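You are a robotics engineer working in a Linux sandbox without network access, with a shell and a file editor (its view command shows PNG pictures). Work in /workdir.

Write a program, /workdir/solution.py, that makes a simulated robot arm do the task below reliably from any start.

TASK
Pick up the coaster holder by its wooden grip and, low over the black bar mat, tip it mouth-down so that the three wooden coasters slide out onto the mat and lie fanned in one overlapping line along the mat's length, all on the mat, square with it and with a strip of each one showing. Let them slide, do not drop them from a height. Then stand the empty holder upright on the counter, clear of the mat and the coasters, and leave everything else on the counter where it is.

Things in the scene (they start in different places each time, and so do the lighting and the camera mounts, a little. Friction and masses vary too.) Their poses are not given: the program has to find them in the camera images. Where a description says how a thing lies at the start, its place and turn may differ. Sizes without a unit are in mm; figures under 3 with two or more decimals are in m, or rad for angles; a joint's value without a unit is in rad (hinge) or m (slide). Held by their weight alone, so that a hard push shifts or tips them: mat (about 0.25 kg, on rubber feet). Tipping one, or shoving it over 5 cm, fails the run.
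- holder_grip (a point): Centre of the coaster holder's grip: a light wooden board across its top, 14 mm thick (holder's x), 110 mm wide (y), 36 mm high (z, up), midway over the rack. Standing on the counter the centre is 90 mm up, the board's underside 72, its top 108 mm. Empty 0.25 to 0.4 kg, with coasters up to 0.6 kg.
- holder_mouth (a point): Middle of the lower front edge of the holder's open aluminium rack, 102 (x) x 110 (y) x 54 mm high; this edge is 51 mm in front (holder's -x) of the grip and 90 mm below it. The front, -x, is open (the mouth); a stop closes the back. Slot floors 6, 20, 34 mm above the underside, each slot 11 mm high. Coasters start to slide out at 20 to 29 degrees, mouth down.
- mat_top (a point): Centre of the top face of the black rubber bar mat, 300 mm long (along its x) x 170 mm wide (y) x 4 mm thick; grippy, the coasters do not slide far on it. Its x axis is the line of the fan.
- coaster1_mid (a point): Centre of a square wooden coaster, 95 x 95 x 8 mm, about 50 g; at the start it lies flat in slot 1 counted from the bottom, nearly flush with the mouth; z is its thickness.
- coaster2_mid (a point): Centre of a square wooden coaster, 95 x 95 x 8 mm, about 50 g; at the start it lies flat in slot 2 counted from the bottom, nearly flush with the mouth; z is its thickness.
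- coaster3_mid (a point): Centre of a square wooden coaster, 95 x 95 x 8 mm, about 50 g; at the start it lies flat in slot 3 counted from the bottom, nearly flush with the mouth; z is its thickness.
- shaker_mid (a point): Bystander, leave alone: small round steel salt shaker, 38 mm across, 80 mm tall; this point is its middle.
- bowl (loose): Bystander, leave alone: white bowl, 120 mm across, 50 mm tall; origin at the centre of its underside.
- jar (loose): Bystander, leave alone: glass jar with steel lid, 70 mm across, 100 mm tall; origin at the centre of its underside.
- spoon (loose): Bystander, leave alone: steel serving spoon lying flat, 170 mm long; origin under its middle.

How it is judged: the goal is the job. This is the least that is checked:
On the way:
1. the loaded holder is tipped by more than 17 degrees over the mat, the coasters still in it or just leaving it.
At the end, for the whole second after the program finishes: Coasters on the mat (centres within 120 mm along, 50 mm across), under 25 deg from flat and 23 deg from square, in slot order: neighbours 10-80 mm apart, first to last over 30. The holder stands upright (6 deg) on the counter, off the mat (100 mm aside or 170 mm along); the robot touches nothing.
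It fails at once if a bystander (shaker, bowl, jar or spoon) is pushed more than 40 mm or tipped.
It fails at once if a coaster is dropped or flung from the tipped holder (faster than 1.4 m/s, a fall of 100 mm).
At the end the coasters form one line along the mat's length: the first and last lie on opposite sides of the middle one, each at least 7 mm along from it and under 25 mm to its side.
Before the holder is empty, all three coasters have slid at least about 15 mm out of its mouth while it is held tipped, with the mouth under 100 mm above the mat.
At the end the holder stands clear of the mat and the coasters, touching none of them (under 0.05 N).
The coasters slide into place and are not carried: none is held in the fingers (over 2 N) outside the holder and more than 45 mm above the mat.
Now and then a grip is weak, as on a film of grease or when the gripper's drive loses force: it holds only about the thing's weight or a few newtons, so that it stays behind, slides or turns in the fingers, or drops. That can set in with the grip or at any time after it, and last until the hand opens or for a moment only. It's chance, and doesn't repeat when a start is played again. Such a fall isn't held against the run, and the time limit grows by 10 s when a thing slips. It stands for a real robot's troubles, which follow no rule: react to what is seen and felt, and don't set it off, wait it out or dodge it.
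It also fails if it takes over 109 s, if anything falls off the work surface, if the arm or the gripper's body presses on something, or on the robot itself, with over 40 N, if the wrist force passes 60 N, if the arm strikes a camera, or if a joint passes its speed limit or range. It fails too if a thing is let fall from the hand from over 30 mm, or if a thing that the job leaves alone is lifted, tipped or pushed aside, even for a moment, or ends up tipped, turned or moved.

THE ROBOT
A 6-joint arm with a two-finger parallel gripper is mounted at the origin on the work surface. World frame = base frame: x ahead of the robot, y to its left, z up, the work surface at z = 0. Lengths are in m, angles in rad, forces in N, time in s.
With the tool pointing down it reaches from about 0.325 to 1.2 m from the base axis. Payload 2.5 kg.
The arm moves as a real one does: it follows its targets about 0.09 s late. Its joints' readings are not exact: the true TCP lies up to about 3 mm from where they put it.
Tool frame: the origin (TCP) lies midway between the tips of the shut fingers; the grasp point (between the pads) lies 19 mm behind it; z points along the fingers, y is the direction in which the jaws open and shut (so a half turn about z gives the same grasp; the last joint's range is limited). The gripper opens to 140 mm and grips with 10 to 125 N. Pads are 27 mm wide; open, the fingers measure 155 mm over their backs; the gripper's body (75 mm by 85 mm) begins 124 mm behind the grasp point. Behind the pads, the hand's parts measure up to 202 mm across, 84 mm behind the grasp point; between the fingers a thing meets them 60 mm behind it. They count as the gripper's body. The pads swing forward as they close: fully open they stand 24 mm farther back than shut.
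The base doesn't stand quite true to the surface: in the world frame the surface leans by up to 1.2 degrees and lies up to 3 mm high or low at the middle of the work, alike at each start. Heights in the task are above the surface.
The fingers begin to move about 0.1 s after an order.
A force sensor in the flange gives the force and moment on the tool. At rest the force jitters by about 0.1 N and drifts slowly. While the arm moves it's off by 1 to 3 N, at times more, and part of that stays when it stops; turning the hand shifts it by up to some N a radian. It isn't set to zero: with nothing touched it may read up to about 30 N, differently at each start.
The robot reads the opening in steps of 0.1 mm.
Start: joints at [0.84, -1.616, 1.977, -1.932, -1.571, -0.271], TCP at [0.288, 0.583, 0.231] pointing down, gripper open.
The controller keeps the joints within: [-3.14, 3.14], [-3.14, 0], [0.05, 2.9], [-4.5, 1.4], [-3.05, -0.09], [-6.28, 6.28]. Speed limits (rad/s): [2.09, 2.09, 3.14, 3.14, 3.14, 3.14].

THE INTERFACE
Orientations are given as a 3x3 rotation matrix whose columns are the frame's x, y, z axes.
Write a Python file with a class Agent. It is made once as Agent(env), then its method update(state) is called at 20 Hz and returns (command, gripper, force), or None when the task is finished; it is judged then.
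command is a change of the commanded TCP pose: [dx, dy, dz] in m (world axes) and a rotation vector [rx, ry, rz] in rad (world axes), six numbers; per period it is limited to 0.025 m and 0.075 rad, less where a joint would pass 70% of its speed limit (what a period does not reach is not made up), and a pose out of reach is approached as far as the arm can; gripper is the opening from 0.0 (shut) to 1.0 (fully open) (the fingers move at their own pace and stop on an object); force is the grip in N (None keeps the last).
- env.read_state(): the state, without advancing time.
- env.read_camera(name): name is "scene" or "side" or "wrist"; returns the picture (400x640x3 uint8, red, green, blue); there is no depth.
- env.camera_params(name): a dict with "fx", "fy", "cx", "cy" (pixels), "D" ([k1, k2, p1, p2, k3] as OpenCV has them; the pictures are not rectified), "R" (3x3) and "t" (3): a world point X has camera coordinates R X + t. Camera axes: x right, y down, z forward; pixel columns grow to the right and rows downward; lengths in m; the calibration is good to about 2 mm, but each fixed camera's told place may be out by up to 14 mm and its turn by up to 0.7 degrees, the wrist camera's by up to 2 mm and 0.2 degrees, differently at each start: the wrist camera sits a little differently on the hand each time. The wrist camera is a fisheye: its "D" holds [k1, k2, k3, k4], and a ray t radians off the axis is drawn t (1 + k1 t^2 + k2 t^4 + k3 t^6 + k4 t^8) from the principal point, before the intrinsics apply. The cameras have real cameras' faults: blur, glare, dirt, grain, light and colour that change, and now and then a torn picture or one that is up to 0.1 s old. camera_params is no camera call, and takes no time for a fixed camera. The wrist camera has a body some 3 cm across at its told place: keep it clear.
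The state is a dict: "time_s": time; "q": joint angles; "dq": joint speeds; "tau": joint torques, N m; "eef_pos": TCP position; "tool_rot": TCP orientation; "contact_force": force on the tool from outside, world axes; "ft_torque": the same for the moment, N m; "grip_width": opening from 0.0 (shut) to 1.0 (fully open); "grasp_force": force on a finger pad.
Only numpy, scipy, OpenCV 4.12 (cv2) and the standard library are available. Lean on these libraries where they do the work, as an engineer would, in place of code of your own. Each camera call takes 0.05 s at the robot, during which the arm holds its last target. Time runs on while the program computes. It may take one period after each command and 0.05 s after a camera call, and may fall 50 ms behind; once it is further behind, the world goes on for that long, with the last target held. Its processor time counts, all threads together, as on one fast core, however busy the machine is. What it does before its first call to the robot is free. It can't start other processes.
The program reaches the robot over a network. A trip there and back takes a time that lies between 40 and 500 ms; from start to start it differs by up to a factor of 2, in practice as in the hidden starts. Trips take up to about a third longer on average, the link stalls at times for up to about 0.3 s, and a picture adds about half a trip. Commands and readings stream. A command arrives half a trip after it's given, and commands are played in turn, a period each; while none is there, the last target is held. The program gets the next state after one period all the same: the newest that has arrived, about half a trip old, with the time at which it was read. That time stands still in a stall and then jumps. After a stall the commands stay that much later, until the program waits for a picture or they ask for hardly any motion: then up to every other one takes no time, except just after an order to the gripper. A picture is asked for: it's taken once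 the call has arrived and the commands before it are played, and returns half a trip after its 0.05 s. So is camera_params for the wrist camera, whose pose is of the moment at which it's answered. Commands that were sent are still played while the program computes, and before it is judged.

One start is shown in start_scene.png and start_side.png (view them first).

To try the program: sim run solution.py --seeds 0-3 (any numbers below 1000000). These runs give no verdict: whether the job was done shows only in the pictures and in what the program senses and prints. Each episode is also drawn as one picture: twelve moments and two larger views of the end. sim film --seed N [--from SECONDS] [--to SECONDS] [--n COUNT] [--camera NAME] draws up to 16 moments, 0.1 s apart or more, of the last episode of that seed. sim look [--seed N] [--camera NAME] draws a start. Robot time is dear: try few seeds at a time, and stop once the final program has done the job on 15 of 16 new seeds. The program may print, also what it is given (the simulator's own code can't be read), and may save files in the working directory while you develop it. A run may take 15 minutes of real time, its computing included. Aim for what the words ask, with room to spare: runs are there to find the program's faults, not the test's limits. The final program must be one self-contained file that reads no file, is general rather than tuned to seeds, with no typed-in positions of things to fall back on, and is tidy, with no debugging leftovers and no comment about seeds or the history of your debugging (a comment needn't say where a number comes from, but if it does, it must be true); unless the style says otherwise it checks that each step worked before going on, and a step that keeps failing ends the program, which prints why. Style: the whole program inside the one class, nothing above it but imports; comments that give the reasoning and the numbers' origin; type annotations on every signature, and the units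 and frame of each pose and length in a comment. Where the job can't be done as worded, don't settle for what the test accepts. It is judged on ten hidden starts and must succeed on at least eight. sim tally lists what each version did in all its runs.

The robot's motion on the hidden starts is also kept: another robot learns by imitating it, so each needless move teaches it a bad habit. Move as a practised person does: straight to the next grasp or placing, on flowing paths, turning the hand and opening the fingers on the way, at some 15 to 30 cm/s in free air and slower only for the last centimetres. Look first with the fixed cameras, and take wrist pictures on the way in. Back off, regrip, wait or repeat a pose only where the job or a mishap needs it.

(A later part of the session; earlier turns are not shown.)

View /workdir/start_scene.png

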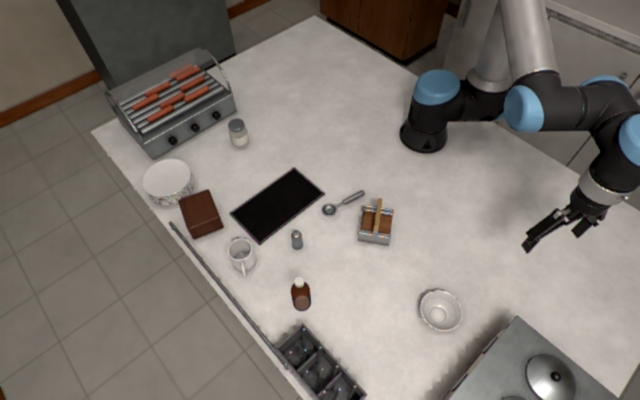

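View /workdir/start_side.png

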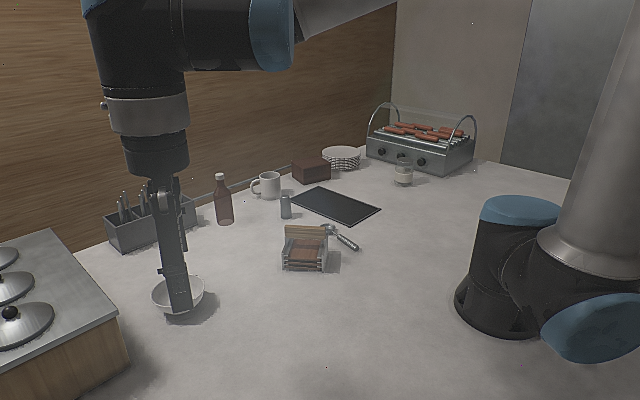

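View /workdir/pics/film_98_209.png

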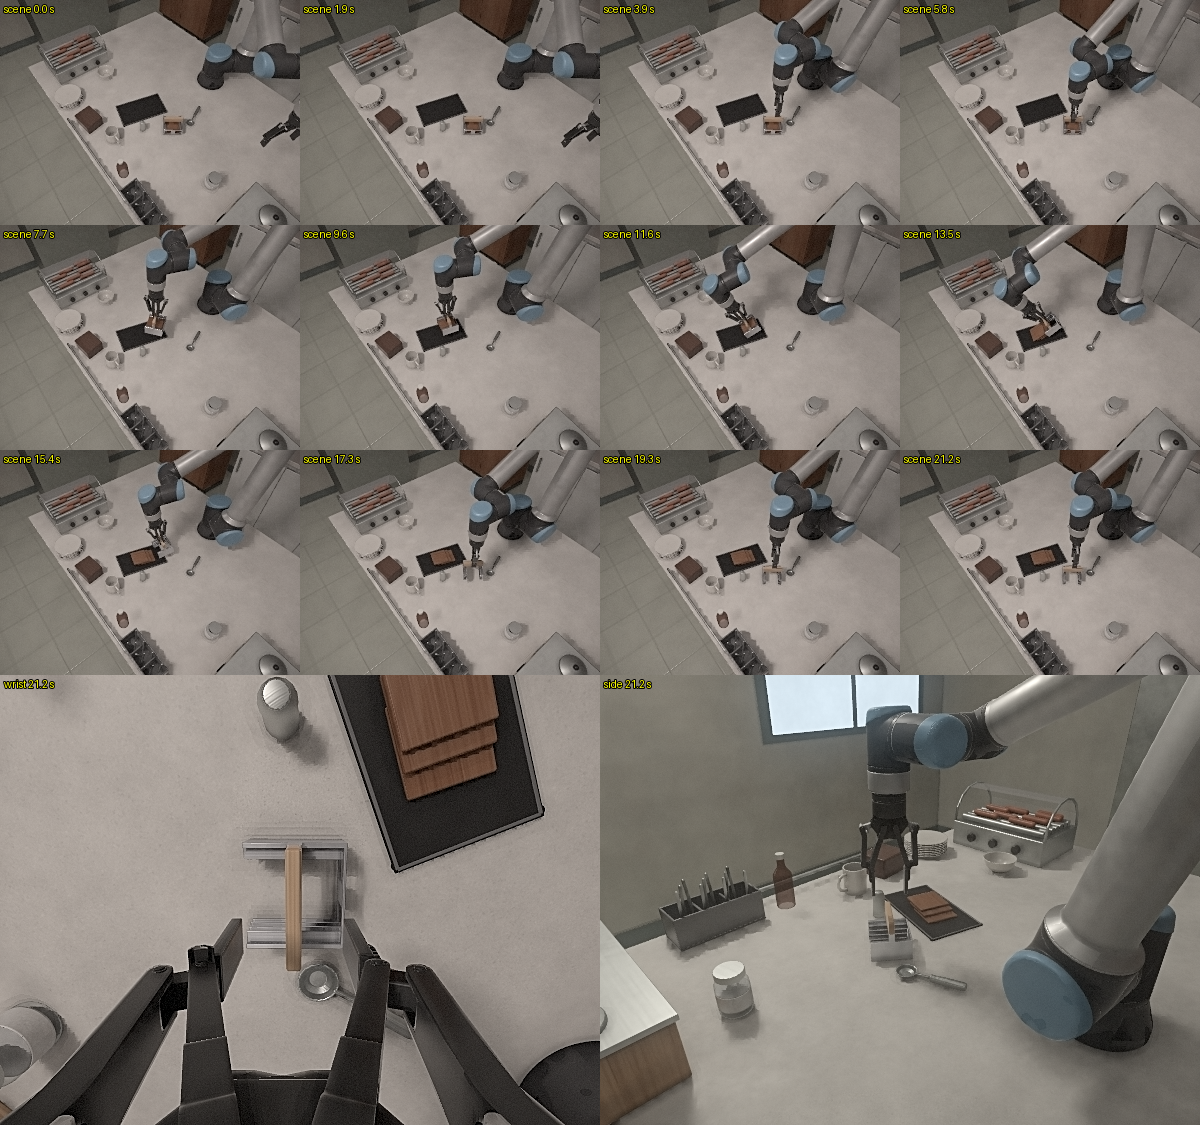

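```bash
cd /workdir && md5sum solution.py && sim run solution.py --seeds 300-307
```

```text
0edd81105ab5670c0d79c66fd1ba68da  solution.py
seed 300: ran (22.52 s, 0.42 s of it while the program computed)
  peaks (forces smoothed over 0.04 s; joint_speed as a share of its limit): {'wrist_N': 12.27, 'joint_speed': 0.36}
  printed:
    The coasters are seen from -82 to 74 mm along the mat.
    Done: the holder is empty and stands where it stood.
seed 301: ran (26.77 s, 0.36 s of it while the program computed)
  peaks (forces smoothed over 0.04 s; joint_speed as a share of its limit): {'wrist_N': 19.99, 'joint_speed': 0.52}
  printed:
    6.8 s: the grip is weak; looking for the holder.
    The coasters are seen from -90 to 70 mm along the mat.
    Done: the holder is empty and stands where it stood.
seed 302: ran (20.82 s, 0.36 s of it while the program computed)
  peaks (forces smoothed over 0.04 s; joint_speed as a share of its limit): {'wrist_N': 29.03, 'joint_speed': 0.44}
  printed:
    The coasters are seen from -84 to 62 mm along the mat.
    Done: the holder is empty and stands where it stood.
seed 303: ran (23.1 s, 0.36 s of it while the program computed)
  peaks (forces smoothed over 0.04 s; joint_speed as a share of its limit): {'wrist_N': 17.55, 'joint_speed': 0.29}
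  printed:
    The coasters are seen from -82 to 82 mm along the mat.
    Done: the holder is empty and stands where it stood.
seed 304: ran (22.55 s, 0.39 s of it while the program computed)
  peaks (forces smoothed over 0.04 s; joint_speed as a share of its limit): {'wrist_N': 15.38, 'joint_speed': 0.66}
  printed:
    The coasters are seen from -84 to 76 mm along the mat.
    Done: the holder is empty and stands where it stood.
seed 305: ran (23.76 s, 0.35 s of it while the program computed)
  peaks (forces smoothed over 0.04 s; joint_speed as a share of its limit): {'wrist_N': 22.76, 'joint_speed': 0.33}
  printed:
    The coasters are seen from -86 to 72 mm along the mat.
    Done: the holder is empty and stands where it stood.
seed 306: ran (21.75 s, 0.36 s of it while the program computed)
  peaks (forces smoothed over 0.04 s; joint_speed as a share of its limit): {'wrist_N': 16.49, 'joint_speed': 0.49}
  printed:
    The coasters are seen from -80 to 86 mm along the mat.
    Done: the holder is empty and stands where it stood.
seed 307: ran (23.07 s, 0.38 s of it while the program computed)
  peaks (forces smoothed over 0.04 s; joint_speed as a share of its limit): {'wrist_N': 10.73, 'joint_speed': 0.35}
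  printed:
    The coasters are seen from -84 to 72 mm along the mat.
    Done: the holder is empty and stands where it stood.
seed 300 drawn, picture: /workdir/pics/film_106_300.png
seed 301 drawn, picture: /workdir/pics/film_106_301.png
seed 302 drawn, picture: /workdir/pics/film_106_302.png
seed 303 drawn, picture: /workdir/pics/film_106_303.png
seed 304 drawn, picture: /workdir/pics/film_106_304.png
seed 305 drawn, picture: /workdir/pics/film_106_305.png
seed 306 drawn, picture: /workdir/pics/film_106_306.png
seed 307 drawn, picture: /workdir/pics/film_106_307.png
8 run
```

```bash
cd /workdir && sim run solution.py --seeds 308-315
cat > dev/ends.py <<'E'
import sys,glob,cv2,numpy as np
rows=[]
for s in range(int(sys.argv[1]),int(sys.argv[2])+1):
    im=cv2.imread(sorted(glob.glob(f'pics/film_*_{s}.png'))[-1])
    a=im[0:225,0:300]; b=im[450:675,900:1200]; c=cv2.resize(im[800:1060,620:1100],(415,225))
    r=np.hstack([a,b,c]); cv2.putText(r,str(s),(605,20),0,0.7,(0,255,255),2); rows.append(r)
cv2.imwrite(sys.argv[3],np.hstack([np.vstack(rows[:4]),np.vstack(rows[4:])]))
E
python3 dev/ends.py 300 307 pics/e1.png; python3 dev/ends.py 308 315 pics/e2.png
```

View /workdir/pics/e1.png

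View /workdir/pics/e2.png

```text
seed 308: ran (22.43 s, 0.35 s of it while the program computed)
  peaks (forces smoothed over 0.04 s; joint_speed as a share of its limit): {'wrist_N': 6.03, 'joint_speed': 0.61}
  printed:
    The coasters are seen from -86 to 72 mm along the mat.
    Done: the holder is empty and stands where it stood.
seed 309: ran (23.81 s, 0.32 s of it while the program computed)
  peaks (forces smoothed over 0.04 s; joint_speed as a share of its limit): {'wrist_N': 17.05, 'joint_speed': 0.37}
  printed:
    The coasters are seen from -84 to 76 mm along the mat.
    Done: the holder is empty and stands where it stood.
seed 310: ran (28.27 s, 0.4 s of it while the program computed)
  peaks (forces smoothed over 0.04 s; joint_speed as a share of its limit): {'wrist_N': 13.6, 'joint_speed': 0.34}
  printed:
    8.2 s: the grip is weak; looking for the holder.
    The coasters are seen from -86 to 64 mm along the mat.
    Done: the holder is empty and stands where it stood.
seed 311: ran (22.64 s, 0.39 s of it while the program computed)
  peaks (forces smoothed over 0.04 s; joint_speed as a share of its limit): {'wrist_N': 8.88, 'joint_speed': 0.61}
  printed:
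    The coasters are seen from -86 to 74 mm along the mat.
    Done: the holder is empty and stands where it stood.
seed 312: ran (24.06 s, 0.38 s of it while the program computed)
  peaks (forces smoothed over 0.04 s; joint_speed as a share of its limit): {'wrist_N': 17.87, 'joint_speed': 0.36}
  printed:
    The coasters are seen from -80 to 70 mm along the mat.
    Done: the holder is empty and stands where it stood.
seed 313: ran (24.82 s, 0.41 s of it while the program computed)
  peaks (forces smoothed over 0.04 s; joint_speed as a share of its limit): {'wrist_N': 14.68, 'joint_speed': 0.38}
  printed:
    The coasters are seen from -84 to 72 mm along the mat.
    Done: the holder is empty and stands where it stood.
seed 314: ran (22.66 s, 0.37 s of it while the program computed)
  peaks (forces smoothed over 0.04 s; joint_speed as a share of its limit): {'wrist_N': 17.44, 'joint_speed': 0.28}
  printed:
    The coasters are seen from -78 to 64 mm along the mat.
    Done: the holder is empty and stands where it stood.
seed 315: ran (23.84 s, 0.71 s of it while the program computed)
  peaks (forces smoothed over 0.04 s; joint_speed as a share of its limit): {'wrist_N': 6.24, 'joint_speed': 0.4}
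  printed:
    The coasters are seen from -82 to 60 mm along the mat.
    Done: the holder is empty and stands where it stood.
seed 308 drawn, picture: /workdir/pics/film_114_308.png
seed 309 drawn, picture: /workdir/pics/film_114_309.png
seed 310 drawn, picture: /workdir/pics/film_114_310.png
seed 311 drawn, picture: /workdir/pics/film_114_311.png
seed 312 drawn, picture: /workdir/pics/film_114_312.png
seed 313 drawn, picture: /workdir/pics/film_114_313.png
seed 314 drawn, picture: /workdir/pics/film_114_314.png
seed 315 drawn, picture: /workdir/pics/film_114_315.png
8 run
```

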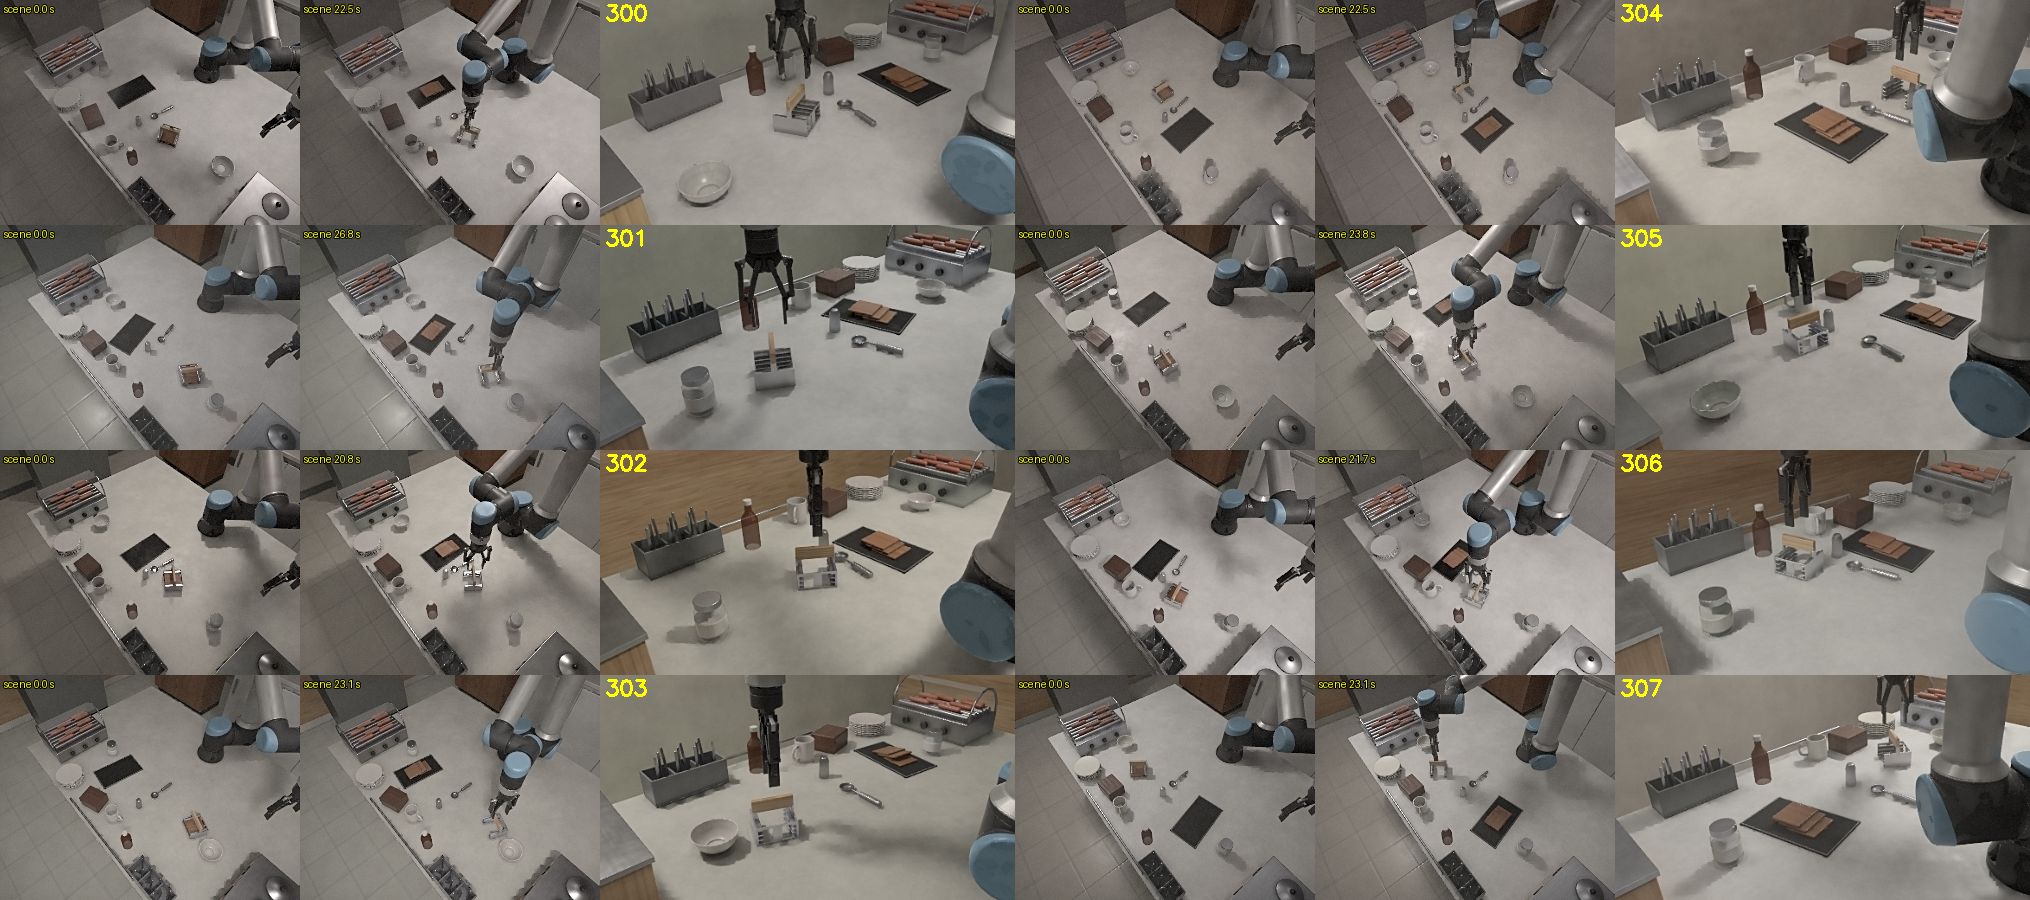

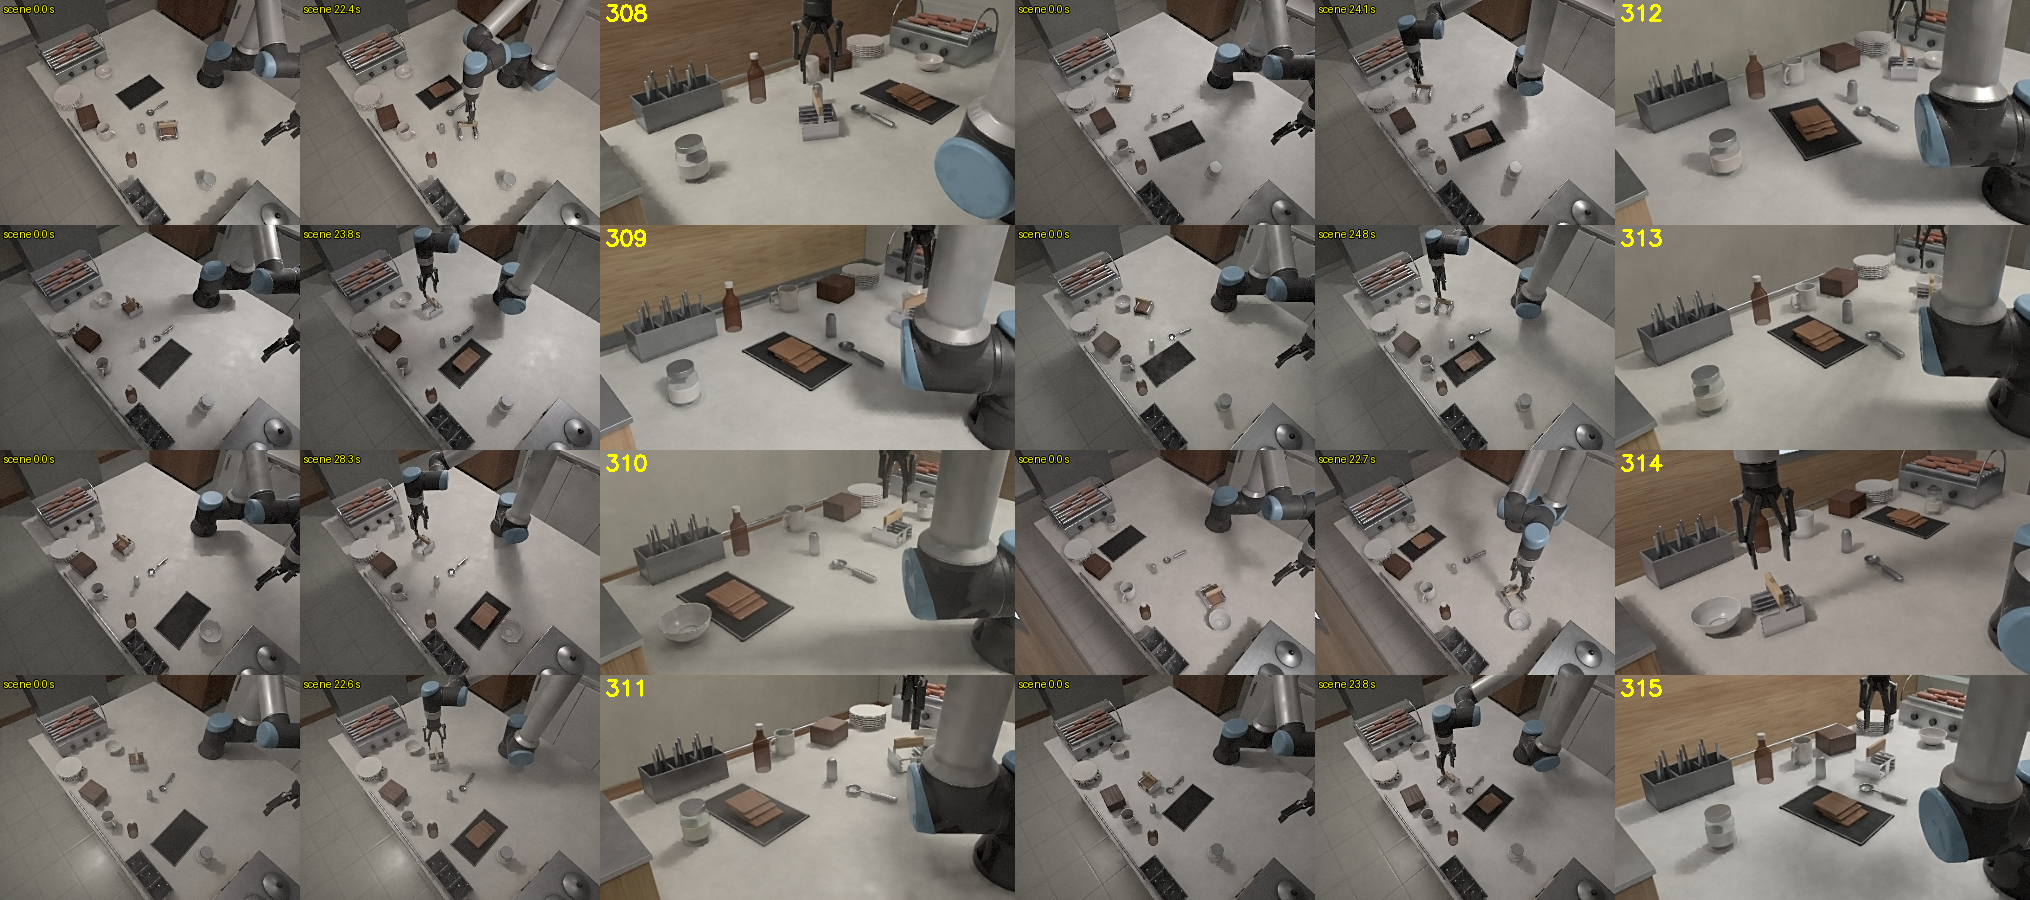

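```bash
cd /workdir && cat > dev/zoom.py <<'E'
import glob,cv2,numpy as np
c={300:(905,82),301:(868,315),302:(885,548),303:(885,757),304:(1830,128),305:(1928,315),306:(1885,545),307:(1800,822),
308:(910,98),309:(797,355),310:(735,603),311:(755,808),312:(1815,125),313:(1815,338),314:(1907,520),315:(1835,810)}
t=[]
for s,(x,y) in c.items():
    im=cv2.imread(sorted(glob.glob(f'pics/film_*_{s}.png'))[-1])
    X=int(620+((x%1015)-600)*480/415); Y=int(800+(y%225)*260/225)
    r=cv2.resize(im[Y-38:Y+38,X-60:X+60],None,fx=3.5,fy=3.5,interpolation=cv2.INTER_CUBIC)
    r=cv2.convertScaleAbs(r,alpha=1.4); cv2.putText(r,str(s),(5,20),0,0.7,(0,0,255),2); t.append(r)
cv2.imwrite('pics/z.png',np.vstack([np.hstack(t[i:i+4]) for i in range(0,16,4)]))
E
python3 dev/zoom.py; sim film --seed 301 --from 5.5 --to 11 --n 12 --camera side; sim film --seed 310 --from 7 --to 12.5 --n 12 --camera side; sim tally | tail -8; md5sum solution.py
```

View /workdir/pics/z.png

```text
picture: /workdir/pics/part_8_301.png
picture: /workdir/pics/part_9_310.png
version 22, dev/dbg.py: 1 runs, on seeds 17; peak wrist force 32 N, highest fall 5 mm, largest shift of a thing to be left alone 0 mm
version 23, dev/dbg.py: 1 runs, on seeds 18; peak wrist force 35 N, highest fall 6 mm, largest shift of a thing to be left alone 0 mm
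version 24, dev/dbg.py: 10 runs, on seeds 20-29; peak wrist force 19 N, highest fall 6 mm, largest shift of a thing to be left alone 0 mm
version 25, solution.py: 8 runs, on seeds 100-107; peak wrist force 51 N, highest fall 7 mm, largest shift of a thing to be left alone 0 mm
version 26, dev/dbg.py: 1 runs, on seeds 30; peak wrist force 39 N, highest fall 3 mm, largest shift of a thing to be left alone 0 mm
version 27, dev/dbg.py: 1 runs, on seeds 31; peak wrist force 29 N, highest fall 4 mm, largest shift of a thing to be left alone 0 mm
version 28, solution.py: 16 runs, on seeds 200-215; peak wrist force 24 N, highest fall 8 mm, largest shift of a thing to be left alone 0 mm
version 29, solution.py as it stands: 17 runs, on seeds 209,300-315; peak wrist force 29 N, highest fall 7 mm, largest shift of a thing to be left alone 0 mm
0edd81105ab5670c0d79c66fd1ba68da  solution.py
```

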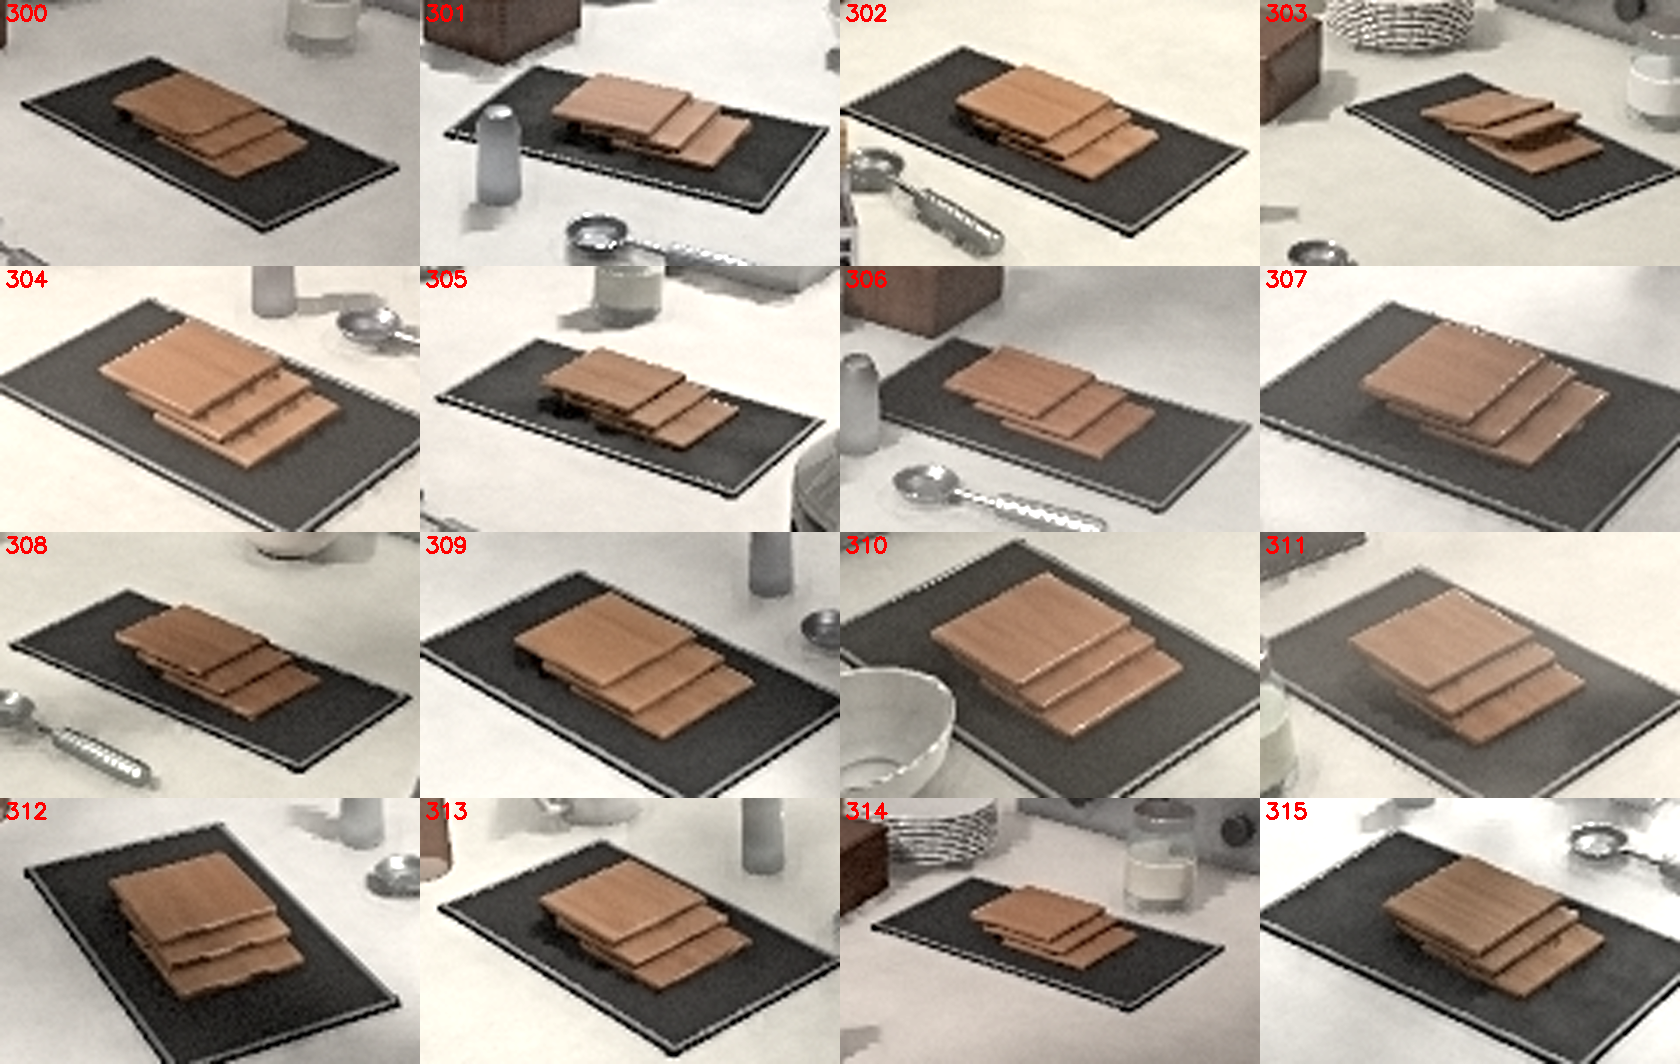

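View /workdir/pics/part_8_301.png

View /workdir/pics/part_9_310.png

```bash
cd /workdir && sim tally
```

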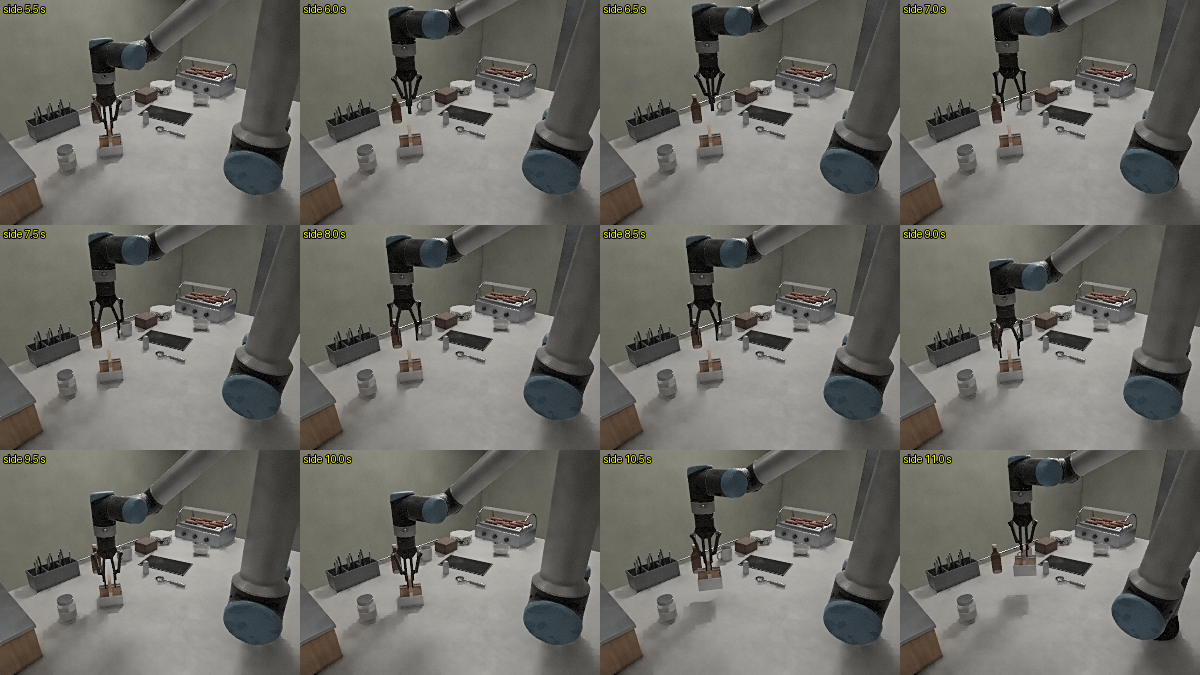

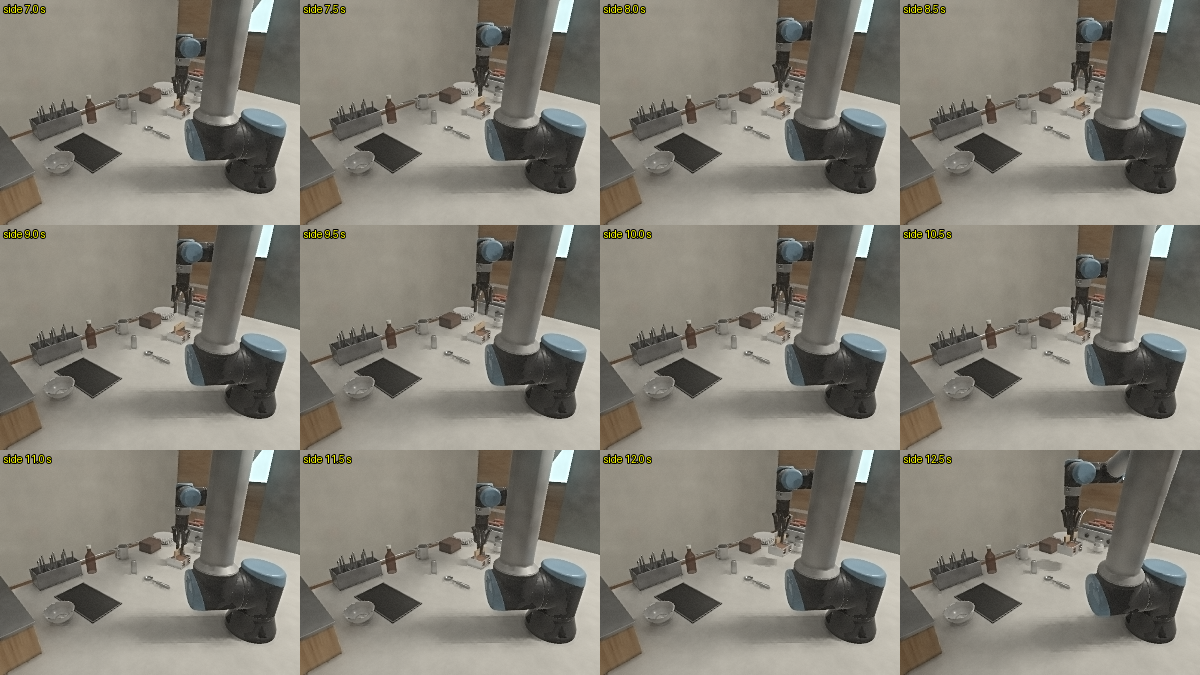

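```text
versions 1-17: 55 runs
version 18, dev/dbg.py: 1 runs, on seeds 16; peak wrist force 60 N, highest fall 17 mm, largest shift of a thing to be left alone 0 mm
version 19, dev/dbg.py: 1 runs, on seeds 14; peak wrist force 16 N, highest fall 79 mm, largest shift of a thing to be left alone 5 mm
version 20, dev/dbg.py: 1 runs, on seeds 15; peak wrist force 33 N, highest fall 6 mm, largest shift of a thing to be left alone 0 mm
version 21, dev/dbg.py: 1 runs, on seeds 16; peak wrist force 42 N, highest fall 4 mm, largest shift of a thing to be left alone 0 mm
version 22, dev/dbg.py: 1 runs, on seeds 17; peak wrist force 32 N, highest fall 5 mm, largest shift of a thing to be left alone 0 mm
version 23, dev/dbg.py: 1 runs, on seeds 18; peak wrist force 35 N, highest fall 6 mm, largest shift of a thing to be left alone 0 mm
version 24, dev/dbg.py: 10 runs, on seeds 20-29; peak wrist force 19 N, highest fall 6 mm, largest shift of a thing to be left alone 0 mm
version 25, solution.py: 8 runs, on seeds 100-107; peak wrist force 51 N, highest fall 7 mm, largest shift of a thing to be left alone 0 mm
version 26, dev/dbg.py: 1 runs, on seeds 30; peak wrist force 39 N, highest fall 3 mm, largest shift of a thing to be left alone 0 mm
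version 27, dev/dbg.py: 1 runs, on seeds 31; peak wrist force 29 N, highest fall 4 mm, largest shift of a thing to be left alone 0 mm
version 28, solution.py: 16 runs, on seeds 200-215; peak wrist force 24 N, highest fall 8 mm, largest shift of a thing to be left alone 0 mm
version 29, solution.py as it stands: 17 runs, on seeds 209,300-315; peak wrist force 29 N, highest fall 7 mm, largest shift of a thing to be left alone 0 mm
```

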